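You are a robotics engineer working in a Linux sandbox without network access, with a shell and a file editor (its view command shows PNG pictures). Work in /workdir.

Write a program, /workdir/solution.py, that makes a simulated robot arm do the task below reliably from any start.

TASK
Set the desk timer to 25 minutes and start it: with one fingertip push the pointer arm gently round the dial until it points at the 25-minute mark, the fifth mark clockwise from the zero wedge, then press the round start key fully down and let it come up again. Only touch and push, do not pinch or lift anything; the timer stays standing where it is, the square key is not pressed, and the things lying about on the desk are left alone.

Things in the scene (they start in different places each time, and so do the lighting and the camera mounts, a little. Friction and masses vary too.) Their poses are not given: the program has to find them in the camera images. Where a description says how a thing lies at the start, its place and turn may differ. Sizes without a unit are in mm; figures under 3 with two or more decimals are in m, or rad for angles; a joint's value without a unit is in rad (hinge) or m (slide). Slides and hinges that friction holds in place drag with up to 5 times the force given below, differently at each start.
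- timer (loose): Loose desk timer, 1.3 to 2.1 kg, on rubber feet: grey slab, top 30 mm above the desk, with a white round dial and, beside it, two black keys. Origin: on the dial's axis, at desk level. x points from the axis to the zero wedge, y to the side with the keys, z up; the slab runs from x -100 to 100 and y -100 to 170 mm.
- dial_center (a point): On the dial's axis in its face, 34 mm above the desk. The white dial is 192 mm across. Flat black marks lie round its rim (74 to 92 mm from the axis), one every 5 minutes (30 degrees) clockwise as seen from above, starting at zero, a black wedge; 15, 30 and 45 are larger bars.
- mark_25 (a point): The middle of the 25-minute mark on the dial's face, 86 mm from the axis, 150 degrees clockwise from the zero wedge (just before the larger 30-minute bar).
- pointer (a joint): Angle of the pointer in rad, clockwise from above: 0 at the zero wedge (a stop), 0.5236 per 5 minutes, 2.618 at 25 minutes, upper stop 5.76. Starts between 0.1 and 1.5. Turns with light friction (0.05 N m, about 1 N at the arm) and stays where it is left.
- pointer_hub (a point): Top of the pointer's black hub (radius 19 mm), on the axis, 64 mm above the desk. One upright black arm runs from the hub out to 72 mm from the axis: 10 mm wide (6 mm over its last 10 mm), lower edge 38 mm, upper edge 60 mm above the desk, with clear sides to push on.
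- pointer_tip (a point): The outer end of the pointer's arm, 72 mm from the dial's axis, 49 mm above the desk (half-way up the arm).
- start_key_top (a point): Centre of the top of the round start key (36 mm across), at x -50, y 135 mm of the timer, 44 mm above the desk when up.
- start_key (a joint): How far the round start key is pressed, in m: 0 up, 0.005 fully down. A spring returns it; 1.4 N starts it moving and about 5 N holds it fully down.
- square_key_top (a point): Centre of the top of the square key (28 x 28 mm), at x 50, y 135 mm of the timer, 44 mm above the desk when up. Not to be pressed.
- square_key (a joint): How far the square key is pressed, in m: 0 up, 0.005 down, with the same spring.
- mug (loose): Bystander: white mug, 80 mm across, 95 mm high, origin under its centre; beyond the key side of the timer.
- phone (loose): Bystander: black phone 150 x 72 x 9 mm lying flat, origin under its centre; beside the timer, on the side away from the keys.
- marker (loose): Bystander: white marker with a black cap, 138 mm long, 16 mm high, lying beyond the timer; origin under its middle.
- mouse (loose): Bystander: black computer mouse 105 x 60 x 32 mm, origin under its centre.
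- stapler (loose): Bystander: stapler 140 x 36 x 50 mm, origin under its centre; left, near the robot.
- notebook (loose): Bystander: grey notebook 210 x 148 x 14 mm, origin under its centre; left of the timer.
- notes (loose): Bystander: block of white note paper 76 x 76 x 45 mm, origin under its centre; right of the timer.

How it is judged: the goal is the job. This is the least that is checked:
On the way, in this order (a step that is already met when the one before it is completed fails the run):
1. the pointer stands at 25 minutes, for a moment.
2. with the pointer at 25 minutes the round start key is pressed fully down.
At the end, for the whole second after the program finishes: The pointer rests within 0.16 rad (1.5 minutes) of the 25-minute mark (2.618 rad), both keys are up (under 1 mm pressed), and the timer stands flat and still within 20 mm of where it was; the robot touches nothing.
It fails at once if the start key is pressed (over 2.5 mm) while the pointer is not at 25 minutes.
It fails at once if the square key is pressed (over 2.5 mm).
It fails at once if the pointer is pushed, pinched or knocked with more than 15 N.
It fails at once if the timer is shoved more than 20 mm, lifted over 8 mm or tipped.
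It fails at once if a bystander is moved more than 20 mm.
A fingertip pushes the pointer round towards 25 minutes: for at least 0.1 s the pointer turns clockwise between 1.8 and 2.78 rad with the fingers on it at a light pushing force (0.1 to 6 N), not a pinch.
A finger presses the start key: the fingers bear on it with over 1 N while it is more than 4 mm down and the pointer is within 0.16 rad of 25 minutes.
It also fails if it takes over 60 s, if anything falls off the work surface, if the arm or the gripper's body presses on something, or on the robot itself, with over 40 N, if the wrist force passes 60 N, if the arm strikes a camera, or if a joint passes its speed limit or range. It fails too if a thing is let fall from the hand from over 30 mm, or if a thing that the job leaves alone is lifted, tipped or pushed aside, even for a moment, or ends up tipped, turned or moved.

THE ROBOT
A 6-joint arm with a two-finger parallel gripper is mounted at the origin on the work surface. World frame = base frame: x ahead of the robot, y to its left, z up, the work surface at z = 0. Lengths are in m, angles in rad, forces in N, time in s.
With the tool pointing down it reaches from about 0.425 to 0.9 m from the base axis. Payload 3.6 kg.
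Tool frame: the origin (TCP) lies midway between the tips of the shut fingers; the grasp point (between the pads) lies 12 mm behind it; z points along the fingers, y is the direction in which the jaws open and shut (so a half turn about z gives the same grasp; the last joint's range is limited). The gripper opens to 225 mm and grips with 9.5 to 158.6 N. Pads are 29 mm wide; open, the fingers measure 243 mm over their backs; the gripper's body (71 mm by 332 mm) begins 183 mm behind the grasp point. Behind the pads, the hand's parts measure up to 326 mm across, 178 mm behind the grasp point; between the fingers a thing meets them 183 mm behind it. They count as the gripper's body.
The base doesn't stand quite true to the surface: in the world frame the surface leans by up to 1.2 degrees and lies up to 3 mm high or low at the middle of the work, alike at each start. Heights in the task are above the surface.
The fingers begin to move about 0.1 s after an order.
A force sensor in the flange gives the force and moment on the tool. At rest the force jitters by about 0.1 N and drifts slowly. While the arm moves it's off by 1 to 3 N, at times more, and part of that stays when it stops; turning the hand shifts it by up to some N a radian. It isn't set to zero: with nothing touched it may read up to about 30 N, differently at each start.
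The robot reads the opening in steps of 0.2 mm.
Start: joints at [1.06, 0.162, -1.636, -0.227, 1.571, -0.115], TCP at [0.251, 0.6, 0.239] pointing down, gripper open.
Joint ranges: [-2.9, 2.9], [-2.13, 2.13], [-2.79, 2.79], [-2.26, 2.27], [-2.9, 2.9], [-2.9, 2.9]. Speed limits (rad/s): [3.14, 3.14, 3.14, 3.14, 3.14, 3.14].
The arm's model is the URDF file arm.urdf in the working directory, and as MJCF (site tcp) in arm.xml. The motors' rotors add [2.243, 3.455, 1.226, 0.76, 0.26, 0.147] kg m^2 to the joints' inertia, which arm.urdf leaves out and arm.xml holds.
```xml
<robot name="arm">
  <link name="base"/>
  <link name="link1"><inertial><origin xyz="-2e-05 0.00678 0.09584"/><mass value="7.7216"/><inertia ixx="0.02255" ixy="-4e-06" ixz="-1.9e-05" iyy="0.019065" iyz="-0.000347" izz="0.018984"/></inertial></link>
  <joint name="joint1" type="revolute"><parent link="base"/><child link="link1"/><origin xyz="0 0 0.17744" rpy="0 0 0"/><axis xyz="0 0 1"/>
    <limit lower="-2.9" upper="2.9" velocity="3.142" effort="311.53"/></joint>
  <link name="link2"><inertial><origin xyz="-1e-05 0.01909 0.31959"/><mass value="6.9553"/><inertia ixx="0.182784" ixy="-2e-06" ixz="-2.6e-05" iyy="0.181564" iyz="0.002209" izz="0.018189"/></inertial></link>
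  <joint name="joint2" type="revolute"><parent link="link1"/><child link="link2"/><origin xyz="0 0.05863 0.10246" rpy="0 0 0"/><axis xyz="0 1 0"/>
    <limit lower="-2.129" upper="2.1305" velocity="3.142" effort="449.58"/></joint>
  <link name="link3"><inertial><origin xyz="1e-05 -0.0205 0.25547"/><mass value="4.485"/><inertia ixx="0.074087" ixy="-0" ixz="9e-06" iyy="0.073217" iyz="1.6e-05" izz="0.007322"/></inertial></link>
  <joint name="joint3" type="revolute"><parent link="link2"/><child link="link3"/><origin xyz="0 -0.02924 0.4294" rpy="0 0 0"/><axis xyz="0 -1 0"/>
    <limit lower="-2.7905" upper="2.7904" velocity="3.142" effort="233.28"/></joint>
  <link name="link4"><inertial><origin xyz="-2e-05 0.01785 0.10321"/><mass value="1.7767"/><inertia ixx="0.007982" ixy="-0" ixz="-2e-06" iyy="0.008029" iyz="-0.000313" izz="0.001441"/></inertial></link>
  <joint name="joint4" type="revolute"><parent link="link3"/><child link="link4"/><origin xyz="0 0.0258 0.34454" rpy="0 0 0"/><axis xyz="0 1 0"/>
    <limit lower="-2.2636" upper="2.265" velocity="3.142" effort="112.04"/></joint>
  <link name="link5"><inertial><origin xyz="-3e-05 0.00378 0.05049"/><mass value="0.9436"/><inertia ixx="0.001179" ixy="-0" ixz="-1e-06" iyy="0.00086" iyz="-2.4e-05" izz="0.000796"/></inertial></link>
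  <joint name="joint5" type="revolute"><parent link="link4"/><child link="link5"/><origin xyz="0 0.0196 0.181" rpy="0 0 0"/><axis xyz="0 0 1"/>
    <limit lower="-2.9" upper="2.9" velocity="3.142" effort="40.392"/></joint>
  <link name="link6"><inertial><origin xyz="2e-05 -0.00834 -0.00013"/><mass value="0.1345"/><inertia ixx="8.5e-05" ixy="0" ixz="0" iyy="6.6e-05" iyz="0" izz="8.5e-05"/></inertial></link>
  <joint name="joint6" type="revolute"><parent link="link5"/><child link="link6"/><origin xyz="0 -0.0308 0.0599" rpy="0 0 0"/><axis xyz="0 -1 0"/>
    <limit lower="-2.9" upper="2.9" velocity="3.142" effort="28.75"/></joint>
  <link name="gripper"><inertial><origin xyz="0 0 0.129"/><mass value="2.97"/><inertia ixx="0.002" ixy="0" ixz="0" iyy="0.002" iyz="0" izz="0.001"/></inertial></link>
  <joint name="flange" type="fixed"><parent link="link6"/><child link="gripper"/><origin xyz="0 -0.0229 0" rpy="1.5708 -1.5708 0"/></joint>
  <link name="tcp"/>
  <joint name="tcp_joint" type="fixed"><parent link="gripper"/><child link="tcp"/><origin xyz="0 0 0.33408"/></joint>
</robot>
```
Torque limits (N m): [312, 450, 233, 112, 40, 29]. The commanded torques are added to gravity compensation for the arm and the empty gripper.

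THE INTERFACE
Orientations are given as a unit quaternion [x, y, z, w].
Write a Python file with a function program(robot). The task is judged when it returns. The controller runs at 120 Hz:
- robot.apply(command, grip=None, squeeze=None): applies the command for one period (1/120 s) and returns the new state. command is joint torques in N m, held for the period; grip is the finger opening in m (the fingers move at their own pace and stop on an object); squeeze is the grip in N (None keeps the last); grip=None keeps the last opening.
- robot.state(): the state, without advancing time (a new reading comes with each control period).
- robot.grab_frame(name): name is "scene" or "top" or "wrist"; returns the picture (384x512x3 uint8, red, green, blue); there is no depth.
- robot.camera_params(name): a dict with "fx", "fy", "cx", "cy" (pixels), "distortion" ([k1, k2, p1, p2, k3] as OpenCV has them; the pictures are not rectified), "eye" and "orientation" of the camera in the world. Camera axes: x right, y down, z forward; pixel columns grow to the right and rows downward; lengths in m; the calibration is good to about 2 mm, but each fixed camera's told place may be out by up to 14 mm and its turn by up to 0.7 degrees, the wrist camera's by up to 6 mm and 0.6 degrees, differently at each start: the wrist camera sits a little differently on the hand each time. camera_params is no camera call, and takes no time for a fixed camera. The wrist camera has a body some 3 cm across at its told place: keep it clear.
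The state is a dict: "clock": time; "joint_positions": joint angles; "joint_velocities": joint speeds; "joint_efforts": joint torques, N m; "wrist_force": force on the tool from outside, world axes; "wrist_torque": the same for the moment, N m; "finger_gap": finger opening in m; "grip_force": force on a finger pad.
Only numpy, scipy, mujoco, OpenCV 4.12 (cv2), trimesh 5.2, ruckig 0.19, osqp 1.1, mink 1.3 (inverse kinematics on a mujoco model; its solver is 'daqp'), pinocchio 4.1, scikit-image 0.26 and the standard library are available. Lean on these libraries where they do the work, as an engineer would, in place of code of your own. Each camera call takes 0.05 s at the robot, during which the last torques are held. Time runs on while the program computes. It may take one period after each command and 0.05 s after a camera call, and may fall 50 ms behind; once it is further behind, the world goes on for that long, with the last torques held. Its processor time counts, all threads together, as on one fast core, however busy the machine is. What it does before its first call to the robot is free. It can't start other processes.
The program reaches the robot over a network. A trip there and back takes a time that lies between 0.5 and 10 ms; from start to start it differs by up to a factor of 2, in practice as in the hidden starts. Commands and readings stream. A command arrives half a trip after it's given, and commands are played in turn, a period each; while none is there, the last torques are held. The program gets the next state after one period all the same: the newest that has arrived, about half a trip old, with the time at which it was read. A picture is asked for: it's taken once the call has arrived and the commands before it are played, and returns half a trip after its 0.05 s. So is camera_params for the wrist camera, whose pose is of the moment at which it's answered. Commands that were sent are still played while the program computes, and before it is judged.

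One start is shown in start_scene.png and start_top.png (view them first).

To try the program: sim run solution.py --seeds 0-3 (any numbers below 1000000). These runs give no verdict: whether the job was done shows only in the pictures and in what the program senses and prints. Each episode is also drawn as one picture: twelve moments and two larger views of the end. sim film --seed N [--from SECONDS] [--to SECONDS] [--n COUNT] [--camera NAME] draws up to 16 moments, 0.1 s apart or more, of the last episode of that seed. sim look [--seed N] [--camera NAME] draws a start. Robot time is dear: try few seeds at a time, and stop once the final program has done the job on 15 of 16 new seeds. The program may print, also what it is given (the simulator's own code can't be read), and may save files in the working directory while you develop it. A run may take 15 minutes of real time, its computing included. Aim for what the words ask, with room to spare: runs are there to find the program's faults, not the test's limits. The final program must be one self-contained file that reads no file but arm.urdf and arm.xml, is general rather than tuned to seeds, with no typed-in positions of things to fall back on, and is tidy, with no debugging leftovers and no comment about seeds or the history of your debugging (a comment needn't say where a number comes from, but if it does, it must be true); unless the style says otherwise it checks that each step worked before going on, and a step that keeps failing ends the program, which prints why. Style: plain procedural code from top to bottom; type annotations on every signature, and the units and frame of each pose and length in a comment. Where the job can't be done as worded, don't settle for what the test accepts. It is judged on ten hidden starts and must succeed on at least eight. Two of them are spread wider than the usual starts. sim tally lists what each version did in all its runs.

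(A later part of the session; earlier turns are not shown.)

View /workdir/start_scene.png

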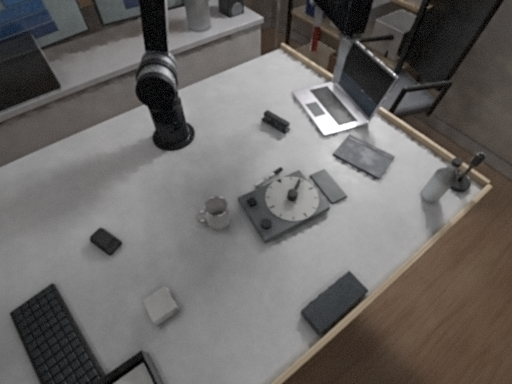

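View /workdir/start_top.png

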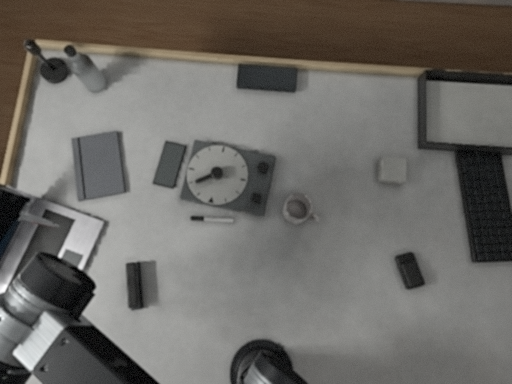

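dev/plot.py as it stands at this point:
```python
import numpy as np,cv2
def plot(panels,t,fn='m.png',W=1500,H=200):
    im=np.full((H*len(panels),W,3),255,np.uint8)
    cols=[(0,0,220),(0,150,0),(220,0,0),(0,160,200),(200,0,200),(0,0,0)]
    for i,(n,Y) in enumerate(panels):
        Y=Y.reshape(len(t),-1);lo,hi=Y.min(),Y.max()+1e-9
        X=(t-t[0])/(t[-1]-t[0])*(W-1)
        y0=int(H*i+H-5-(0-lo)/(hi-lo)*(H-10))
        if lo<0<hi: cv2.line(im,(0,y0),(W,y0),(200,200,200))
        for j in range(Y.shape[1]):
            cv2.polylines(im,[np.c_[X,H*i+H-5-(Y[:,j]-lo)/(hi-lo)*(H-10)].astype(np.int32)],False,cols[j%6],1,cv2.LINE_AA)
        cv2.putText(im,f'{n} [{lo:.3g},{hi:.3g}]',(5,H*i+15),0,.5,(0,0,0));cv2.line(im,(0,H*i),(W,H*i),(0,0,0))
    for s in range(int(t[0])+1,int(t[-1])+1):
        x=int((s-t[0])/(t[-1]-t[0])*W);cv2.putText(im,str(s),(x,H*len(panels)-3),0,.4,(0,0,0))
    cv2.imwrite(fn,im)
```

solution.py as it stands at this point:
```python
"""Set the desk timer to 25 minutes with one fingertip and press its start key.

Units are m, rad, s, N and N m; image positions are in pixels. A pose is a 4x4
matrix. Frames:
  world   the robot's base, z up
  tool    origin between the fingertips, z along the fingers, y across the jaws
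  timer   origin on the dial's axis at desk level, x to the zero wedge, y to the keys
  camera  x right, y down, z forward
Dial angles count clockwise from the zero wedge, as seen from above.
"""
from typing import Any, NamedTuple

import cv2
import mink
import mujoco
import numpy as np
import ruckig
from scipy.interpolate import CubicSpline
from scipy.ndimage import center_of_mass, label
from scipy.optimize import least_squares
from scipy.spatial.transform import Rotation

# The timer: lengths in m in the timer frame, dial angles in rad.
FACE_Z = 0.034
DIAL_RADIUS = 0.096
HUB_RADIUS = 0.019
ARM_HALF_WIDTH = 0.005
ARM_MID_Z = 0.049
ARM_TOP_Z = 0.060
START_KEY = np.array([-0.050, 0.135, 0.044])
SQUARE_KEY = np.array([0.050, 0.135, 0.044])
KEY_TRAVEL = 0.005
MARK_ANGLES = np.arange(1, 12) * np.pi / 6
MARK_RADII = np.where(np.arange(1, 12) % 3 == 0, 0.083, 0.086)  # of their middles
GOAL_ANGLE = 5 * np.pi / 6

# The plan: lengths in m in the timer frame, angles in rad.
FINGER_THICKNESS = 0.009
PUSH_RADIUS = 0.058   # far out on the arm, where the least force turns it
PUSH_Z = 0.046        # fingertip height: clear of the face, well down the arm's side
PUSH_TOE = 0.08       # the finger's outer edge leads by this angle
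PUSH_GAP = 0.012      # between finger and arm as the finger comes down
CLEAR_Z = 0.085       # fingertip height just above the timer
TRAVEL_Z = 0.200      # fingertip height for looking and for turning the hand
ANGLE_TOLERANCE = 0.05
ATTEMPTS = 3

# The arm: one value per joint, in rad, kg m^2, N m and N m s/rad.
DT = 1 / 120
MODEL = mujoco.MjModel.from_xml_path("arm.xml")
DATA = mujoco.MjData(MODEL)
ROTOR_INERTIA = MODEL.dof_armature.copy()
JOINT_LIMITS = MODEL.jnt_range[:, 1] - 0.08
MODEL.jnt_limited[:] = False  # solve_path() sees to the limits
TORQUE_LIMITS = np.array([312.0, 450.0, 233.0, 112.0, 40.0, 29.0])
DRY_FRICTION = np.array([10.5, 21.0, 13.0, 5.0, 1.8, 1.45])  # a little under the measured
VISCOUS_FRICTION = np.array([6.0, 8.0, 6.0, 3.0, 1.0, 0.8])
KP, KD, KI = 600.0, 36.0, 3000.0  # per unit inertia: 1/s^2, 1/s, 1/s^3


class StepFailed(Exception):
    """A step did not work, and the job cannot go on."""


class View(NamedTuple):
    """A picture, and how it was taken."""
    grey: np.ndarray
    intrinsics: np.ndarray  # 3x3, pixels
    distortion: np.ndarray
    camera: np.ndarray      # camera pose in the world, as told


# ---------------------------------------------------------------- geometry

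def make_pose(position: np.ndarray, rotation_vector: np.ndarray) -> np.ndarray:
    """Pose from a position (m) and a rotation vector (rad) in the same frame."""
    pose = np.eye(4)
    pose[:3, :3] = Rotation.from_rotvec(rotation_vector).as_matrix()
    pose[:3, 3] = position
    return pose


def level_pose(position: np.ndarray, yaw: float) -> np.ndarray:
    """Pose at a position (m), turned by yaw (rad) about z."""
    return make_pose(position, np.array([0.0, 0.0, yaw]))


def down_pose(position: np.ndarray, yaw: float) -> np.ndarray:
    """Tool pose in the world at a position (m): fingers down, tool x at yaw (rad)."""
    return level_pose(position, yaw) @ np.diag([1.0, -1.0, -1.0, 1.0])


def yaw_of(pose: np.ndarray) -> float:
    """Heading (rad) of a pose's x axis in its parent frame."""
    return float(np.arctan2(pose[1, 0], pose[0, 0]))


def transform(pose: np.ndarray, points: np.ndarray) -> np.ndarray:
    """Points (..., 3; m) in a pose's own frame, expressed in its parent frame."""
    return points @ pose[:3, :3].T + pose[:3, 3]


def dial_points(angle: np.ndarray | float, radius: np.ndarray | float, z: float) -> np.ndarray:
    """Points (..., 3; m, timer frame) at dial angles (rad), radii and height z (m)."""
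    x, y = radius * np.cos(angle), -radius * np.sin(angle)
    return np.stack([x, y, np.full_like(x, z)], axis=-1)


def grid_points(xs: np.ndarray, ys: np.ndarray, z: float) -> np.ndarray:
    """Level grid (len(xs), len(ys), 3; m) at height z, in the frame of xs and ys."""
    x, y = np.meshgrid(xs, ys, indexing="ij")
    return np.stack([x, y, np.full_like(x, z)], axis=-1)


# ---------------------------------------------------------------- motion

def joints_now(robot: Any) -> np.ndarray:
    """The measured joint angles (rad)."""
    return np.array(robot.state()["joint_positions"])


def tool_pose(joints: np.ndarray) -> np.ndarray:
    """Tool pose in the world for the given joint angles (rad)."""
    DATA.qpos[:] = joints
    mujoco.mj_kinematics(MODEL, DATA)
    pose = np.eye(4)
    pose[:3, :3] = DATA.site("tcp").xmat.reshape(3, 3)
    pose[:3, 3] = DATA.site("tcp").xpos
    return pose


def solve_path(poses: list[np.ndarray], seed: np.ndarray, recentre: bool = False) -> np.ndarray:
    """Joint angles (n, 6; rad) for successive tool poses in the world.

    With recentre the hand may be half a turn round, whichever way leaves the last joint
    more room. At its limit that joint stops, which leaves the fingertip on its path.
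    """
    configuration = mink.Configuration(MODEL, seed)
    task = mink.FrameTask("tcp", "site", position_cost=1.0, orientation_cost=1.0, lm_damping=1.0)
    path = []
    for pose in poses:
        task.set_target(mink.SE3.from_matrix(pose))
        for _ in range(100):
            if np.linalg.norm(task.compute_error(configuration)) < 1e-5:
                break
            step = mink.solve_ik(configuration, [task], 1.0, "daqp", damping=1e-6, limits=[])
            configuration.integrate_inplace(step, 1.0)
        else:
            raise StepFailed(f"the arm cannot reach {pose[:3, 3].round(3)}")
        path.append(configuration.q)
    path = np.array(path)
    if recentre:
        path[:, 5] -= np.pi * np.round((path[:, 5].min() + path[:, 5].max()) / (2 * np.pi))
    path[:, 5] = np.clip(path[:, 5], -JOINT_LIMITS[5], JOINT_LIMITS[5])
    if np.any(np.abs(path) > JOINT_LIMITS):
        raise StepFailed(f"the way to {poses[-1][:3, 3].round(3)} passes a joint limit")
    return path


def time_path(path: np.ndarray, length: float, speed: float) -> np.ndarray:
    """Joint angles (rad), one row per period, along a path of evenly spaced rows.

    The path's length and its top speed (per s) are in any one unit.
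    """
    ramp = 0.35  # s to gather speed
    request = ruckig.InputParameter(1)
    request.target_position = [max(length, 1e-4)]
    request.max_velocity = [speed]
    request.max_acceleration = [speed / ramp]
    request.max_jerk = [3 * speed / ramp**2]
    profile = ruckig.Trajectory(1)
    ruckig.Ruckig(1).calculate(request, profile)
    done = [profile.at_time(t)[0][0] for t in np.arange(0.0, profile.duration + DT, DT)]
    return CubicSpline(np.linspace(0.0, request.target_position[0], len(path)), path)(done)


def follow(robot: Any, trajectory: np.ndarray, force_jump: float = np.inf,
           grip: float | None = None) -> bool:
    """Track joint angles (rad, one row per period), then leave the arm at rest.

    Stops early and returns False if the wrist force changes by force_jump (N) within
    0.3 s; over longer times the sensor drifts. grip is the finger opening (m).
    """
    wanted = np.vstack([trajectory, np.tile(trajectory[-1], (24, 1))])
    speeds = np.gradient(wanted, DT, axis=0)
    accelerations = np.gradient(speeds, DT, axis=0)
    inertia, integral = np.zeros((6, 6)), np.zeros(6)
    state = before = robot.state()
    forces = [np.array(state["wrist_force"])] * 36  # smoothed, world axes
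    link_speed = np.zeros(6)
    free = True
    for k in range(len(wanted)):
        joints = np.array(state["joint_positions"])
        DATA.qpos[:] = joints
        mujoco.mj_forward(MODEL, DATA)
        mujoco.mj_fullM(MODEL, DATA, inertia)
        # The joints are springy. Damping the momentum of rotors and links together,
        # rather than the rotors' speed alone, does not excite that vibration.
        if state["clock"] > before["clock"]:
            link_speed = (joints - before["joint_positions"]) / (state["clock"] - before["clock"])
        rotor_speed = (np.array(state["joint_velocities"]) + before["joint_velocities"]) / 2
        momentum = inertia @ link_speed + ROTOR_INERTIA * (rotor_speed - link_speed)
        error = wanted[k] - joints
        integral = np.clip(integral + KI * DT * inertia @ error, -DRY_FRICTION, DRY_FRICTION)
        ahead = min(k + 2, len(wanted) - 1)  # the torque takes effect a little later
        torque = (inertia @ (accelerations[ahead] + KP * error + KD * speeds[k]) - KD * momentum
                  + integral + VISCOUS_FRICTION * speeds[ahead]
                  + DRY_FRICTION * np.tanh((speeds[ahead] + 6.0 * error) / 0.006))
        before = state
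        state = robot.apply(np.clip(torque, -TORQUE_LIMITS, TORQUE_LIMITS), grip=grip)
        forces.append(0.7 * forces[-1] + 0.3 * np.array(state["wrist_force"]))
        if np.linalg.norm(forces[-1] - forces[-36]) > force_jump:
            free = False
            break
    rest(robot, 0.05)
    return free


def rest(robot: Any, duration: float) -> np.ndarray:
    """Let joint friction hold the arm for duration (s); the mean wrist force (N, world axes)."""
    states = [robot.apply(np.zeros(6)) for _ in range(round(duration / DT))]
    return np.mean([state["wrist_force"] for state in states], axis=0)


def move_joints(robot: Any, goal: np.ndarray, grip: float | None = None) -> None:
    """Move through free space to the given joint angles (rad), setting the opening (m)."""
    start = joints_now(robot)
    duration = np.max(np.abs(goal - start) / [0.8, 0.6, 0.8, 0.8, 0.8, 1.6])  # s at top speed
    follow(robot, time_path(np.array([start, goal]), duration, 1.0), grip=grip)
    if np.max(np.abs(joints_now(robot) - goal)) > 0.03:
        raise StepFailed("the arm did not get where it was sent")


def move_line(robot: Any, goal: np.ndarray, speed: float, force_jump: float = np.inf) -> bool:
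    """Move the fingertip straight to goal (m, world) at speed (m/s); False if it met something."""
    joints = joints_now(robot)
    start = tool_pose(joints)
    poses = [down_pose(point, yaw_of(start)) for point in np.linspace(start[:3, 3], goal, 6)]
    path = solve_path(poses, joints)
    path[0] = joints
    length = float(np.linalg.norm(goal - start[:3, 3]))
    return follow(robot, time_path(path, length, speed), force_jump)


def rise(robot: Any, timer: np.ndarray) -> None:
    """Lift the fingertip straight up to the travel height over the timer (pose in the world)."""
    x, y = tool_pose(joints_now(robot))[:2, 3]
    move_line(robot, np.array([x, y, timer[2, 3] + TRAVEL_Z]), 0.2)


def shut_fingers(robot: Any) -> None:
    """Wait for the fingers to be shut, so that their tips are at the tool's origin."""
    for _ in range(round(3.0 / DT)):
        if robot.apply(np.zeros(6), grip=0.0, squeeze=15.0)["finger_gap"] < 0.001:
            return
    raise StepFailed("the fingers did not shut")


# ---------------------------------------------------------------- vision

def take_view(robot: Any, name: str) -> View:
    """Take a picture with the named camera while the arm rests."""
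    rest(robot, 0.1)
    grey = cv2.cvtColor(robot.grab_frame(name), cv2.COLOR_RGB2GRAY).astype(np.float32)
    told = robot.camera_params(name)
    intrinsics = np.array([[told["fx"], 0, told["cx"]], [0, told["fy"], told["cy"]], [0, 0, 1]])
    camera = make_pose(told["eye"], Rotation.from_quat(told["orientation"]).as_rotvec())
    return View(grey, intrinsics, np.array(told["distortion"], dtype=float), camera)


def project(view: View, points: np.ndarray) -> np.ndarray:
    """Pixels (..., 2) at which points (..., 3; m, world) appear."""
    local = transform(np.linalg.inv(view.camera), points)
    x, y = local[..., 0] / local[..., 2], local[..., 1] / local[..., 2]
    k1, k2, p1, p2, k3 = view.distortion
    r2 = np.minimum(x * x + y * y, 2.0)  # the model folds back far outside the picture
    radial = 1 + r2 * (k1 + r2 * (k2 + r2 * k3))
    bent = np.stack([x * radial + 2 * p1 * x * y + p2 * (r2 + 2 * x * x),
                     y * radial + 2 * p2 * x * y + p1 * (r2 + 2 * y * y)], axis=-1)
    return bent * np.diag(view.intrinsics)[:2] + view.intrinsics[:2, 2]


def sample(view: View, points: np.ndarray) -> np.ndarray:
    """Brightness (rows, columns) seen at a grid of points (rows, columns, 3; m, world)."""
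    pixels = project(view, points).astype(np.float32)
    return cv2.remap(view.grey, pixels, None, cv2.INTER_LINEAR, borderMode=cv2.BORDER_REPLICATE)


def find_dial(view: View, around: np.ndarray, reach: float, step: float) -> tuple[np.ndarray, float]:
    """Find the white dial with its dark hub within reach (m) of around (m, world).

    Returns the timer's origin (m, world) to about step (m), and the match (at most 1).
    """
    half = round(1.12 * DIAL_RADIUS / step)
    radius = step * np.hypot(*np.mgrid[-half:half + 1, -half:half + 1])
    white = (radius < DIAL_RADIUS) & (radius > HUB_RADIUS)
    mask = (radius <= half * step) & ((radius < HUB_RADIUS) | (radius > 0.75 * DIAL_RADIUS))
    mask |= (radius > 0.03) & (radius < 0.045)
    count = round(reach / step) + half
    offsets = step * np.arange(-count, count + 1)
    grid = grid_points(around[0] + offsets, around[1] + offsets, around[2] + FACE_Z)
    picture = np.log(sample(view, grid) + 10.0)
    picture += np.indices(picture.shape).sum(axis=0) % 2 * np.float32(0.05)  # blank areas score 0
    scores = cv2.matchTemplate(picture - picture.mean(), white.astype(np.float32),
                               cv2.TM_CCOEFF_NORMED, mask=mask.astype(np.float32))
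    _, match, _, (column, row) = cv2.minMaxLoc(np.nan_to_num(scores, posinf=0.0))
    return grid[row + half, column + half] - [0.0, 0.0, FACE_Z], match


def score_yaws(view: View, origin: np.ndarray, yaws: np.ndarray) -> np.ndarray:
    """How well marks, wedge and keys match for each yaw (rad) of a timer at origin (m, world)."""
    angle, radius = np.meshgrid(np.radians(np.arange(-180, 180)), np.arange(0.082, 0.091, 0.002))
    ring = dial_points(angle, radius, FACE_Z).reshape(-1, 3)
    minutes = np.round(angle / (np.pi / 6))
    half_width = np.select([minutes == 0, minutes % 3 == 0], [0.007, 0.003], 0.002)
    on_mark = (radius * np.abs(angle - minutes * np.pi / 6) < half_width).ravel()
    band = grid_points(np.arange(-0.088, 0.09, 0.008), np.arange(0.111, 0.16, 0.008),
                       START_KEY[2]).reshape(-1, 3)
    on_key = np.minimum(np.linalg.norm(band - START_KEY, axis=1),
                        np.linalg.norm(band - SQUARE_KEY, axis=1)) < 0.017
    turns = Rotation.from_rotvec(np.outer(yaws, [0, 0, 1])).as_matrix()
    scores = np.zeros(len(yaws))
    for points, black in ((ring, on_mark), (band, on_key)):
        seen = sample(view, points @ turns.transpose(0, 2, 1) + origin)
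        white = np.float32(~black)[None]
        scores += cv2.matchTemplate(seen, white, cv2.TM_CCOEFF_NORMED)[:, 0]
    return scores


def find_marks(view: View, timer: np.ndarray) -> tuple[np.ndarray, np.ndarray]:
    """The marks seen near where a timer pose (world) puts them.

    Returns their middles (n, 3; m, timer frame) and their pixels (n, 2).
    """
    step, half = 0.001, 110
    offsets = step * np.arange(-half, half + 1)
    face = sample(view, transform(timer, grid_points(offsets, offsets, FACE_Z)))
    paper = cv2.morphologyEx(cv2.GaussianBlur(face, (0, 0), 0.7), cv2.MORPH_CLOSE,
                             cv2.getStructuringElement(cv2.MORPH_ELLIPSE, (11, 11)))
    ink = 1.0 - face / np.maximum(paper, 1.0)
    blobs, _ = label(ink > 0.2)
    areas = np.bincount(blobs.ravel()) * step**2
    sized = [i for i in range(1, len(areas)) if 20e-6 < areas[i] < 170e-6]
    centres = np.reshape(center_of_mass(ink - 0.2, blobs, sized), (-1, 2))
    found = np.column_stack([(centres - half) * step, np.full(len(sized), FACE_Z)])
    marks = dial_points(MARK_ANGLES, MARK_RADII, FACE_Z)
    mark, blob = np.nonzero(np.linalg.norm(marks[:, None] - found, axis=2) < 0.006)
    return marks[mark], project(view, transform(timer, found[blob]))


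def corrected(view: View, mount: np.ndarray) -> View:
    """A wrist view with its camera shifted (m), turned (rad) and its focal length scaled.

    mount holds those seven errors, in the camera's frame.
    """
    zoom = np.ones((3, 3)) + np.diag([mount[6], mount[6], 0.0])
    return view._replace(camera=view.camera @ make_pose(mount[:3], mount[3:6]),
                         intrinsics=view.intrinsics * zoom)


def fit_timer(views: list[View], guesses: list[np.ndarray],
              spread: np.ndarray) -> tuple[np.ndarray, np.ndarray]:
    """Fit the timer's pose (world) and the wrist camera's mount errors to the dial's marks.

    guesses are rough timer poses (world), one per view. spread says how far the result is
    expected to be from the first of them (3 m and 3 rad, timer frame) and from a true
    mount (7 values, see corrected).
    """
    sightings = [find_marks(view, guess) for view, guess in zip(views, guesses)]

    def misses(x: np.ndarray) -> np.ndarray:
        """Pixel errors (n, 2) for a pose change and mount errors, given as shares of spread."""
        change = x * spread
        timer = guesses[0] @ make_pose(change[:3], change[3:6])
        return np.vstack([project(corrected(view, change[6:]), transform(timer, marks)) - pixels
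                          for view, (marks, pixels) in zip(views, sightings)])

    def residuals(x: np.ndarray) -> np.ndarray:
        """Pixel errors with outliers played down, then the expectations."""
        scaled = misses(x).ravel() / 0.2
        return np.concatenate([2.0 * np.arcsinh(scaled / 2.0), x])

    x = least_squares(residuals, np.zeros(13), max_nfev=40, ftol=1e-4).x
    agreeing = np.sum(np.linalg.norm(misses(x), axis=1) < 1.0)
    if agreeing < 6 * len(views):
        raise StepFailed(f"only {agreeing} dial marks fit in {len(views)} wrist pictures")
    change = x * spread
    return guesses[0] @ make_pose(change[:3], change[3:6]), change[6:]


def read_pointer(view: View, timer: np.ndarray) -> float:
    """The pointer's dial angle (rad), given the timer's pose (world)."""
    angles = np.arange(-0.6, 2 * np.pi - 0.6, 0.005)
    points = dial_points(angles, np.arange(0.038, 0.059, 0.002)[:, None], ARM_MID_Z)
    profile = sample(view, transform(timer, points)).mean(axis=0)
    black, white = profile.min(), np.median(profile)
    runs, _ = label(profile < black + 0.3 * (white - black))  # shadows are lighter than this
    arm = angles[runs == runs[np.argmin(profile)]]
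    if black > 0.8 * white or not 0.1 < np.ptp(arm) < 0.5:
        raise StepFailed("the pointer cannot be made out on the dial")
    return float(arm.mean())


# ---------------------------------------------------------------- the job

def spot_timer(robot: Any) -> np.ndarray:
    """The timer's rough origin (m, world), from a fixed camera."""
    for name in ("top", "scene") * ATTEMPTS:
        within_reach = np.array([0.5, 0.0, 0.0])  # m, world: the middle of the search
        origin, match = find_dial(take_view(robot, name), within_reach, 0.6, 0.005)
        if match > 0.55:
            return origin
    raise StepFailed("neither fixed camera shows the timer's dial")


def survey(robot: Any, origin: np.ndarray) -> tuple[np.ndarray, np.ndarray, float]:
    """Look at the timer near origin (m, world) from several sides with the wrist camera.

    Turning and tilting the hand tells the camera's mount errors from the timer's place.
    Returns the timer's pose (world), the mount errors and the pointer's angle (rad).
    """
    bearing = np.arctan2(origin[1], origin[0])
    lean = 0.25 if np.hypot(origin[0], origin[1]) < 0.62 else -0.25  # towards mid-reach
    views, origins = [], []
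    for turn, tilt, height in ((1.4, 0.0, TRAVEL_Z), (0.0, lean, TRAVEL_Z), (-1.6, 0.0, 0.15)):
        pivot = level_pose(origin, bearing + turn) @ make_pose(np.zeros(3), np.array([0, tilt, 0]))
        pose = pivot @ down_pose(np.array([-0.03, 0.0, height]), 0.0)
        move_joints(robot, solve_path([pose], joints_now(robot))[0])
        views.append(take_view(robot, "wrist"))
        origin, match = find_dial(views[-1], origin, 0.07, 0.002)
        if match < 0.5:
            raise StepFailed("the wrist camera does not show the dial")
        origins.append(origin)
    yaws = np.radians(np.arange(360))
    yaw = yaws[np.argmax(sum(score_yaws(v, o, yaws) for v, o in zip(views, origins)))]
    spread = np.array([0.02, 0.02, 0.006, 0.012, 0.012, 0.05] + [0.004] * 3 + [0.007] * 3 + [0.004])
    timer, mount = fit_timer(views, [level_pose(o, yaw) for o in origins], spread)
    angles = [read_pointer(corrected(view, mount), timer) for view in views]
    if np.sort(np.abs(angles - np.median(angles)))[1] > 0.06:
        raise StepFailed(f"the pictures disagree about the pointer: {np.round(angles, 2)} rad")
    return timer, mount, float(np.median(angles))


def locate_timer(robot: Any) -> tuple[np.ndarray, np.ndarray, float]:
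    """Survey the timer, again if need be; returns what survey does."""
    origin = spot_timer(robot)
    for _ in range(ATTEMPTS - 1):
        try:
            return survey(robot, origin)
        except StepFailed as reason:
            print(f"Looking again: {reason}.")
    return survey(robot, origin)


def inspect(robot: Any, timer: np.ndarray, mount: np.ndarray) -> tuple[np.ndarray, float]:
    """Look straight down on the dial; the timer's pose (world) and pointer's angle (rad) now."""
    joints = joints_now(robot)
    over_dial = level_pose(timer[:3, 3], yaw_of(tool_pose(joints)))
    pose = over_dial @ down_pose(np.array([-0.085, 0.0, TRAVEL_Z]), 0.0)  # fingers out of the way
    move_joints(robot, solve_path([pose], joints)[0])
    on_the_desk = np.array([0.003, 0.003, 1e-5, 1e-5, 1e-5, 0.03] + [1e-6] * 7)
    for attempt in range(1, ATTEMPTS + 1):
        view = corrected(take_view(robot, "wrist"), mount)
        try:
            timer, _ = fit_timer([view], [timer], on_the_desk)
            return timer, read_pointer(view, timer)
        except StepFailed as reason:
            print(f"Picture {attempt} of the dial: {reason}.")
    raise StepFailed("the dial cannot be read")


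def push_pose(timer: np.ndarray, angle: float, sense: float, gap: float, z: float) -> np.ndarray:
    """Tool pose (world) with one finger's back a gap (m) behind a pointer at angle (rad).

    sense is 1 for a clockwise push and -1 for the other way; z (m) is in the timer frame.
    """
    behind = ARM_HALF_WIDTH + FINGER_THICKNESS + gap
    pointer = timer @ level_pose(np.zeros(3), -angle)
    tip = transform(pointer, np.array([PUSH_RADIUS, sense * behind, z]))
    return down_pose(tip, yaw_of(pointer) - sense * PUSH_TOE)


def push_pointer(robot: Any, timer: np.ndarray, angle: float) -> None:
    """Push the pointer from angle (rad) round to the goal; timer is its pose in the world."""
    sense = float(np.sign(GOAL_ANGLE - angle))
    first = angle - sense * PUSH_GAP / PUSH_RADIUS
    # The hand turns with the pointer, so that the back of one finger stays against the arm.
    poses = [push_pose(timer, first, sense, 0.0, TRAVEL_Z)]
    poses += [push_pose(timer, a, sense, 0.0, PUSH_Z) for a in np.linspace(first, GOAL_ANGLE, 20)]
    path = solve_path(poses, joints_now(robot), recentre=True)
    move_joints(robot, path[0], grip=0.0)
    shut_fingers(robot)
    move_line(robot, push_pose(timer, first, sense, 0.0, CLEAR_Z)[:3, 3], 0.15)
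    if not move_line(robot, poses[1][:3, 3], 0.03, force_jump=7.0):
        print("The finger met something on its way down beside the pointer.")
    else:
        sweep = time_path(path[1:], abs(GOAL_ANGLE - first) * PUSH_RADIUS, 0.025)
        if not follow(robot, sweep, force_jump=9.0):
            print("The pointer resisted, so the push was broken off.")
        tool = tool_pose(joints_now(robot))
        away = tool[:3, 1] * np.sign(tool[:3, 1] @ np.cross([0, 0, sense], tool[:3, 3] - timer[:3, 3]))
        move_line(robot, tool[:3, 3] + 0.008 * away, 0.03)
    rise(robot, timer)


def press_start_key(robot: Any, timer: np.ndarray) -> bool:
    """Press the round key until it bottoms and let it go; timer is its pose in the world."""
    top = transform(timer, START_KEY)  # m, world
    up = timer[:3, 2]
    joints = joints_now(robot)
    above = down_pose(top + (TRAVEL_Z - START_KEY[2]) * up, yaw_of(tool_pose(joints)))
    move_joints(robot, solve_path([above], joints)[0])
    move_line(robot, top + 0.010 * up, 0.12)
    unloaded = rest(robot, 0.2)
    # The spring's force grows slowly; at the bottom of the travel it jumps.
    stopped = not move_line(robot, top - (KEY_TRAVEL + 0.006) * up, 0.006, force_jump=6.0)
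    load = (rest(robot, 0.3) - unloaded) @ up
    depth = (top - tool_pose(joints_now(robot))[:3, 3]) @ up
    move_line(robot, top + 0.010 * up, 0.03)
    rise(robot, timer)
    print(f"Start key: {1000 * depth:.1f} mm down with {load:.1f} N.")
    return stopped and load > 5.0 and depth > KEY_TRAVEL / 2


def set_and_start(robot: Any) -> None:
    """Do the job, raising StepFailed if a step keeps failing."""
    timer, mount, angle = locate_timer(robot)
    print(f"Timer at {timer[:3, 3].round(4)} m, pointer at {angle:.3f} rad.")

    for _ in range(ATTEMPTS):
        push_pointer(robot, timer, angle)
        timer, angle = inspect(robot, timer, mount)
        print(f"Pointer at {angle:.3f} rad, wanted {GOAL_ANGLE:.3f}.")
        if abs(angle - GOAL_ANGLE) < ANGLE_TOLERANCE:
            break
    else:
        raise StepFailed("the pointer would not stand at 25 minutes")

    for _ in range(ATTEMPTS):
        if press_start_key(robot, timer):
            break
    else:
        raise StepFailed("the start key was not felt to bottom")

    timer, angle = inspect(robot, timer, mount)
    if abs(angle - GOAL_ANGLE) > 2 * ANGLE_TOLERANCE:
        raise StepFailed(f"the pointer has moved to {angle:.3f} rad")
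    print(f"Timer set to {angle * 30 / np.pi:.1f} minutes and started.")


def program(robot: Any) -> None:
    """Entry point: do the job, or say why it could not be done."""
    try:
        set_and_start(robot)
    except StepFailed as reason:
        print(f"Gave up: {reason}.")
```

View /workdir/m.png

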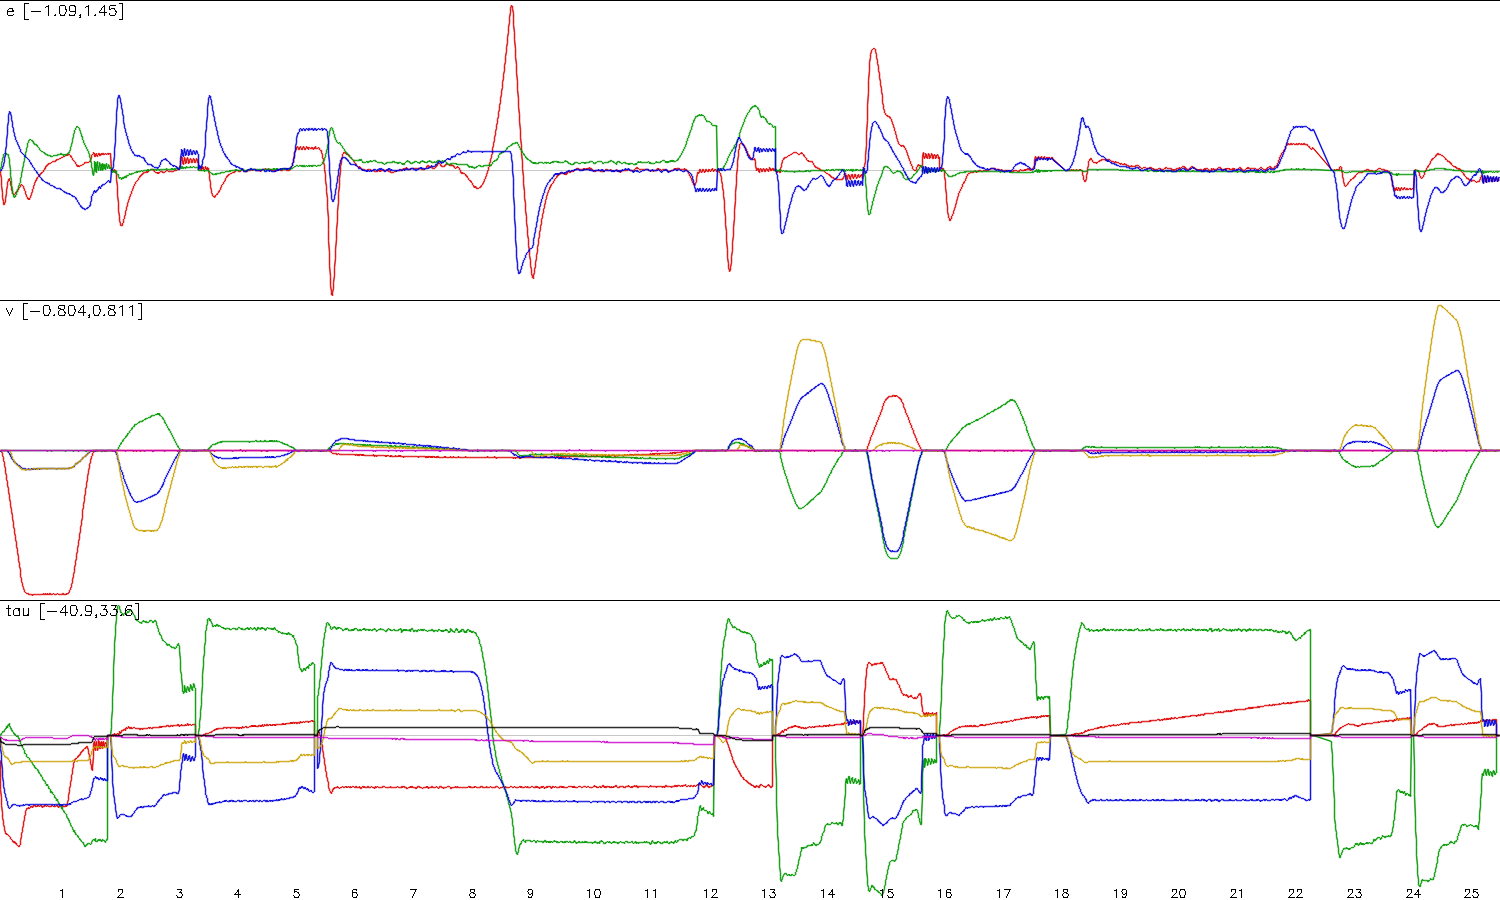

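```bash
cd /workdir; cat > dev/v.py <<'E'
import sys,pickle,time;sys.path.insert(0,'.')
from solution import *
np.set_printoptions(precision=4,suppress=True,linewidth=200)
def mk(im,told): return View(cv2.cvtColor(im,cv2.COLOR_RGB2GRAY).astype(np.float32),np.array([[told["fx"], 0, told["cx"]], [0, told["fy"], told["cy"]], [0, 0, 1]]),np.array(told['distortion']),make_pose(told["eye"], Rotation.from_quat(told["orientation"]).as_rotvec()))
if __name__=='__main__':
  o=pickle.load(open('dev/p1_943.pkl','rb'))
  for n in ('scene','top'):
    t=time.time();org,m=find_dial(mk(*o[n]),np.array([.5,0,0]),.6,.005);print(n,org,m,time.time()-t)
  for i in range(2,10):
    print(i,find_dial(mk(cv2.imread(f'pics/look_{i}.png')[...,::-1].copy(),o['top'][1]),np.array([.5,0,0]),.6,.005))
  vs=[mk(*v[:2]) for v in o['v']];os=[]
  yaws=np.radians(np.arange(360))
  for v in vs:
    t=time.time();a,m=find_dial(v,org,.07,.002);os.append(a);s=score_yaws(v,a,yaws);print(a,m,s.argmax(),s[(s.argmax()+np.arange(0,360,30))%360],time.time()-t)
  yaw=yaws[s.argmax()]
  t=time.time()
  spread = np.array([0.02, 0.02, 0.006, 0.012, 0.012, 0.05] + [0.004] * 3 + [0.007] * 3 + [0.004])
  T,m=fit_timer(vs,[level_pose(a,yaw) for a in os],spread);print(T,m,time.time()-t)
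  for v,a in zip(vs,os):
    mm,px=find_marks(v,level_pose(a,yaw));print(np.linalg.norm(project(corrected(v,m),transform(T,mm))-px,axis=1).round(2),read_pointer(corrected(v,m),T))
E
python3 dev/v.py
```

```text
scene [0.575 0.015 0.   ] 0.6623499989509583 0.04829525947570801
top [0.555 0.03  0.   ] 0.7002707719802856 0.02455902099609375
2 (array([0.555, 0.03 , 0.   ]), 0.7002707719802856)
3 (array([0.535, 0.06 , 0.   ]), 0.7510448694229126)
4 (array([0.635, 0.035, 0.   ]), 0.6918298602104187)
5 (array([ 0.6  , -0.065,  0.   ]), 0.760472297668457)
6 (array([0.49 , 0.225, 0.   ]), 0.651069164276123)
7 (array([ 0.53, -0.05,  0.  ]), 0.7446487545967102)
8 (array([0.395, 0.355, 0.   ]), 0.6133605241775513)
9 (array([0.5  , 0.215, 0.   ]), 0.6223000884056091)
[0.563 0.018 0.   ] 0.730215311050415 66 [1.5323 0.5894 0.9759 0.8577 0.6333 0.6097 0.812  0.7089 0.5599 1.0163 0.8636 0.6458] 0.12168335914611816
[0.563 0.018 0.   ] 0.722922146320343 66 [1.1601 0.612  0.7866 0.7206 0.6663 0.6185 0.8289 0.7058 0.5609 1.0177 0.9116 0.5476] 0.060716867446899414
[0.563 0.01  0.   ] 0.5627431869506836 336 [0.9781 0.5524 0.3607 0.8512 0.5131 0.6809 0.3693 0.5812 0.4154 0.5134 0.4709 0.3455] 0.06307435035705566
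[[ 0.9152  0.4031 -0.0041  0.5664]
 [-0.403   0.9152  0.0059  0.0143]
 [ 0.0061 -0.0037  1.      0.0015]
 [ 0.      0.      0.      1.    ]] [ 0.002  -0.0022  0.0002  0.0024  0.0052  0.0007  0.0001] 0.03708696365356445
[0.09 0.08 0.11 0.07 0.04 0.05 0.02 0.15 2.3  0.23 0.1 ] 5.215000000000006
[0.09 0.1  0.08 0.07 0.06 0.08 0.05 0.24 2.25 0.26 0.16] 5.212500000000005
Traceback (most recent call last):
  File "/workdir/dev/v.py", line 20, in <module>
    mm,px=find_marks(v,level_pose(a,yaw));print(np.linalg.norm(project(corrected(v,m),transform(T,mm))-px,axis=1).round(2),read_pointer(corrected(v,m),T))
                                                                                                                           ~~~~~~~~~~~~^^^^^^^^^^^^^^^^^^
  File "/workdir/solution.py", line 400, in read_pointer
    raise StepFailed("the pointer cannot be made out on the dial")
solution.StepFailed: the pointer cannot be made out on the dial
```

```bash
cd /workdir; cat > dev/v2.py <<'E'
import sys;sys.path.insert(0,'dev')
from v import *
o=pickle.load(open('dev/p1_943.pkl','rb'))
V=[mk(*o['scene'])]+[mk(cv2.imread(f'pics/look_{i}.png')[...,::-1].copy(),o['top'][1]) for i in range(2,10)]
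def fd(view,around,reach,step,ver):
    half = round(1.12 * DIAL_RADIUS / step)
    radius = step * np.hypot(*np.mgrid[-half:half + 1, -half:half + 1])
    white = ((radius < DIAL_RADIUS) & (radius > HUB_RADIUS)).astype(np.float32)
    mask = (radius <= half * step) & ((radius < HUB_RADIUS) | (radius > 0.75 * DIAL_RADIUS))
    mask |= (radius > 0.03) & (radius < 0.045)
    if ver>=1: mask=radius<=half*step
    if ver>=2: white[radius<HUB_RADIUS]=-.7
    if ver>=3: white=cv2.GaussianBlur(white,(0,0),.004/step)
    count = round(reach / step) + half
    offsets = step * np.arange(-count, count + 1)
    grid = grid_points(around[0] + offsets, around[1] + offsets, around[2] + FACE_Z)
    picture = np.log(sample(view, grid) + 10.0)
    picture += np.indices(picture.shape).sum(axis=0) % 2 * np.float32(0.05)  # blank areas score 0
    sc = cv2.matchTemplate(picture - picture.mean(), white, cv2.TM_CCOEFF_NORMED, mask=mask.astype(np.float32))
    _, m, _, c = cv2.minMaxLoc(sc); cv2.circle(sc,c,8,0,-1)
    return '%.2f/%.2f'%(m,sc.max())
for ver in range(4): print(*[fd(v,np.array([.5,0,0]),.6,.005,ver) for v in V],*[fd(mk(*v[:2]),np.array([.56,0,0]),.1,.002,ver) for v in o['v']])
E
python3 dev/v2.py
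```

```text
0.66/0.43 0.70/0.43 0.75/0.39 0.69/0.37 0.76/0.38 0.65/0.34 0.74/0.37 0.61/0.36 0.62/0.36 0.72/0.36 0.72/0.34 0.57/0.29
0.56/0.49 0.66/0.49 0.69/0.46 0.60/0.42 0.69/0.42 0.57/0.39 0.68/0.41 0.54/0.40 0.54/0.42 0.67/0.38 0.66/0.36 0.43/0.27
0.62/0.43 0.71/0.43 0.74/0.40 0.68/0.36 0.71/0.37 0.63/0.34 0.72/0.35 0.60/0.34 0.62/0.36 0.70/0.42 0.69/0.40 0.48/0.27
0.65/0.46 0.74/0.46 0.77/0.43 0.70/0.39 0.75/0.39 0.65/0.37 0.75/0.38 0.63/0.36 0.64/0.39 0.69/0.46 0.69/0.44 0.47/0.30
```

```bash
cd /workdir; python3 - <<'E'
s=open('solution.py').read()
s=s.replace("match > 0.55","match > 0.5").replace("if match < 0.5:","if match < 0.45:")
s=s.replace("""    band = grid_points(""","""    on_wedge = on_mark & (minutes == 0).ravel()
    band = grid_points(""").replace("((ring, on_mark), (band, on_key))","((ring, on_mark), (ring, on_wedge), (band, on_key))")
s=s.replace("MODEL.jnt_range[:, 1] - 0.08","MODEL.jnt_range[:, 1] - 0.06")
open('solution.py','w').write(s)
E
cat > dev/tail.py <<'E'

import pickle as _pk, os as _os
class _Rec:
    def __init__(s,r): s.r=r;s.log=[];s.fr=[];s.ev=[]
    def state(s): return s.r.state()
    def apply(s,t,grip=None,squeeze=None):
        x=s.r.apply(t,grip=grip,squeeze=squeeze)
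        s.log.append(np.r_[x['clock'],x['joint_positions'],x['joint_velocities'],t,x['wrist_force'],x['finger_gap']]);return x
    def grab_frame(s,n): s.im=s.r.grab_frame(n);return s.im
    def camera_params(s,n): c=s.r.camera_params(n);s.fr.append((n,s.im,c));return c
_p=program;_f=follow;_ft=fit_timer
def program(robot):
    global follow,fit_timer
    r=_Rec(robot);fits=[]
    def follow(rb,tr,*a,**k):
        n=len(r.log);x=_f(rb,tr,*a,**k);r.ev.append((n,len(r.log),tr,x));return x
    def fit_timer(*a):
        x=_ft(*a);fits.append(x);return x
    try: _p(r)
    finally:
        n=len([f for f in _os.listdir('dev') if f.startswith('r_')]);name='dev/r_%d.pkl'%(int(r.fr[0][1].sum())%100000)
        _pk.dump(dict(log=np.array(r.log),fr=r.fr,ev=r.ev,fits=fits),open(name,'wb'));print(name)
E
cat solution.py dev/tail.py > dev/rec.py; sim run dev/rec.py --seeds 1
```

```text
seed 1: ran (23.67 s, 0.3 s of it while the program computed)
  peaks (forces smoothed over 0.04 s; joint_speed as a share of its limit): {'wrist_N': 5.82, 'joint_speed': 0.51}
  printed:
    Timer at [0.566  0.0139 0.0012] m, pointer at 0.523 rad.
    Picture 1 of the dial: the pointer cannot be made out on the dial.
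    Picture 2 of the dial: the pointer cannot be made out on the dial.
    Picture 3 of the dial: the pointer cannot be made out on the dial.
    Gave up: the dial cannot be read.
    dev/r_75192.pkl
seed 1 drawn, picture: /workdir/pics/film_2_1.png
1 run
```

```bash
cd /workdir; cat > dev/show.py <<'E'
import sys;sys.path.insert(0,'dev')
from v import *
from plot import plot
o=pickle.load(open(sys.argv[1],'rb'));L=o['log']
ims=[f[1] for f in o['fr']][:6];ims+=[ims[0]*0]*(6-len(ims))
cv2.imwrite('f.png',np.vstack([np.hstack(ims[:3]),np.hstack(ims[3:])])[...,::-1])
P=np.array([tool_pose(q)[:3,3] for q in L[:,1:7]]);e=P*0
for a,b,tr,x in o['ev']:
    for k in range(a,b-6): e[k]=P[k]-tool_pose(tr[min(k-a+1,len(tr)-1)])[:3,3]
plot([('e',e*1000),('z',P[:,2]),('v',L[:,7:12]),('tau',L[:,13:19]),('F',L[:,19:22]-L[0,19:22])],L[:,0])
for T,m in o['fits']: print(T[:3,3],T[:3,2],yaw_of(T),m)
E
python3 dev/show.py dev/r_75192.pkl
```

View /workdir/f.png

View /workdir/m.png

```text
[0.566  0.0139 0.0012] [-0.0017  0.0095  1.    ] 1.1563398847860487 [ 0.0031 -0.0024  0.0001  0.0018  0.0034  0.0004 -0.0006]
[0.5661 0.0139 0.0012] [-0.0017  0.0095  1.    ] 1.1565254392015911 [ 0.  0. -0. -0.  0.  0. -0.]
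[0.5661 0.0139 0.0012] [-0.0017  0.0095  1.    ] 1.156446940369578 [ 0. -0.  0. -0. -0. -0.  0.]
[0.5661 0.0139 0.0012] [-0.0017  0.0095  1.    ] 1.156372416515711 [-0.  0.  0. -0. -0. -0. -0.]
```

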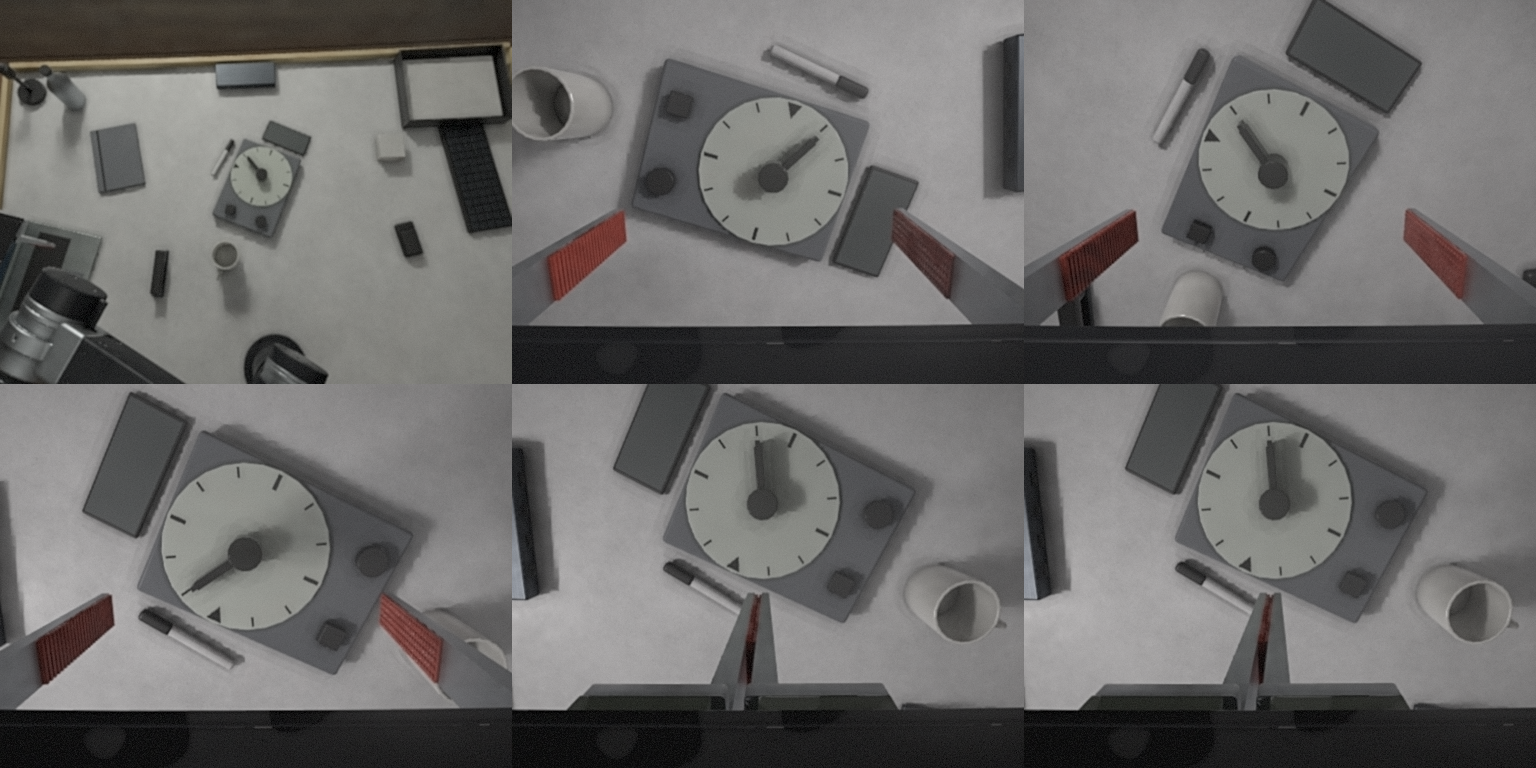

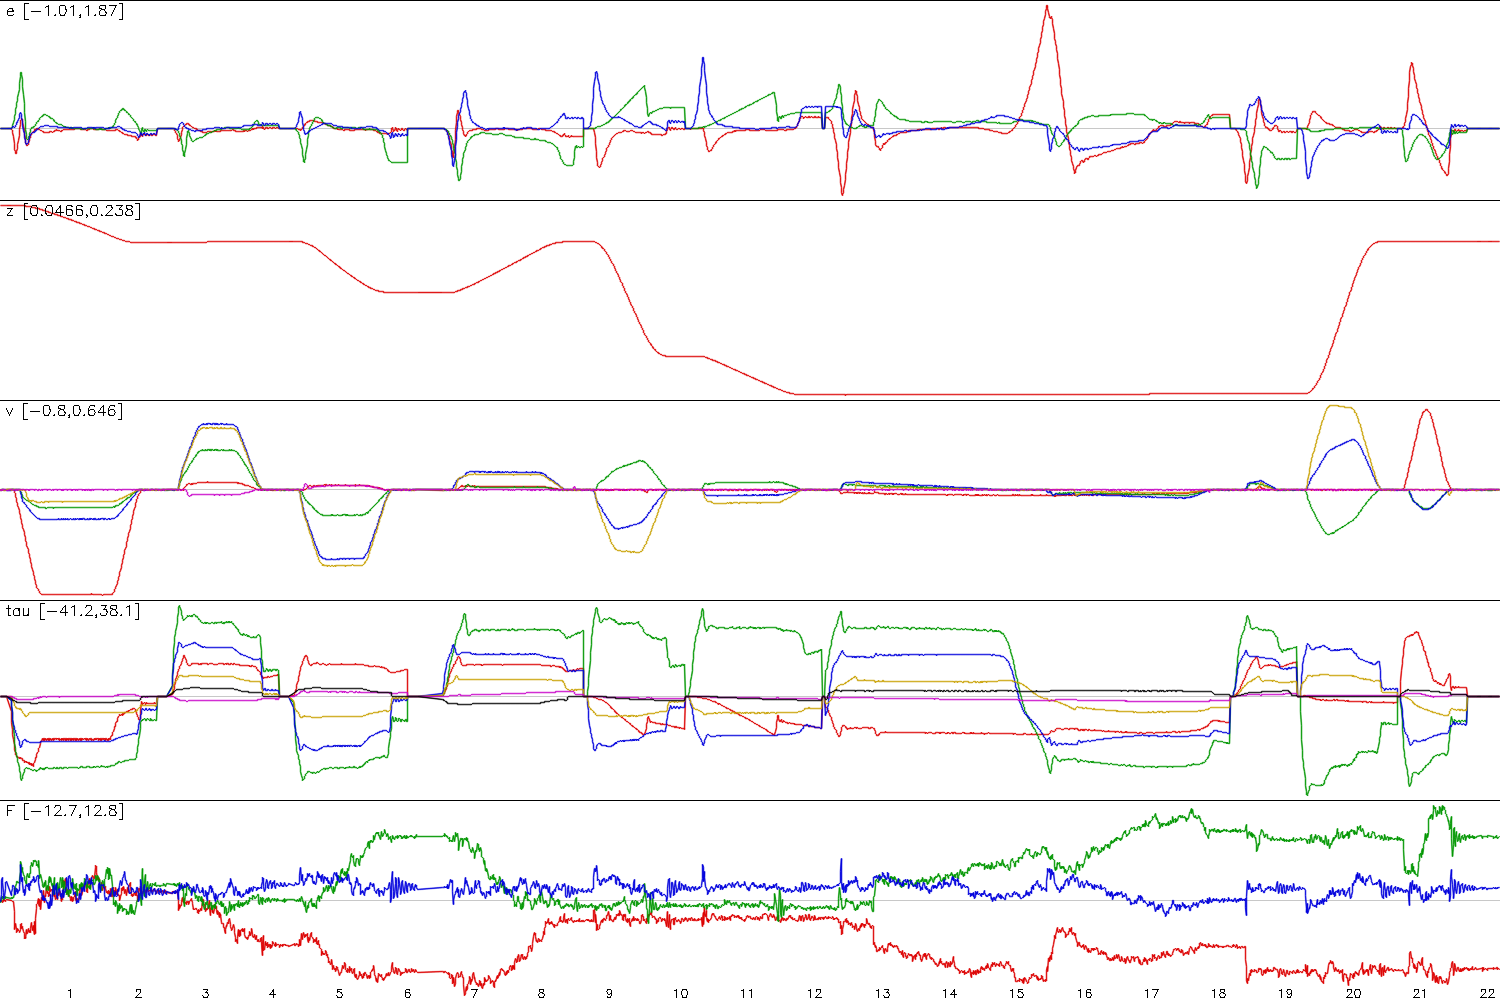

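```bash
cd /workdir; python3 -c "
import sys;sys.path.insert(0,'dev')
from v import *
o=pickle.load(open('dev/r_75192.pkl','rb'));T,m=o['fits'][0]
g=np.arange(-.1,.1,.0004)
ims=[sample(corrected(mk(*f[1:]),m),transform(T,grid_points(g,g,.06))) for f in o['fr'][1:5]]
cv2.imwrite('m.png',np.vstack([np.hstack(ims[:2]),np.hstack(ims[2:])])*1.7)
v=corrected(mk(*o['fr'][4][1:]),m);a=np.arange(2.3,3.5,.03)
print(sample(v,transform(T,dial_points(a,np.arange(.038,.059,.002)[:,None],.049))).mean(0).round())
"
```

View /workdir/m.png

```text
[124. 122. 121. 120. 116. 113. 107.  90.  65.  58.  59.  60.  58.  57.  62.  66.  69.  70.  70.  71.  71.  70.  72.  73.  74.  75.  77.  78.  79.  80.  82.  84.  85.  88.  91.  96.  99. 102. 105.
 107. 109.]
[ WARN:0@0.347] global loadsave.cpp:1063 imwrite_ Unsupported depth image for selected encoder is fallbacked to CV_8U.
```

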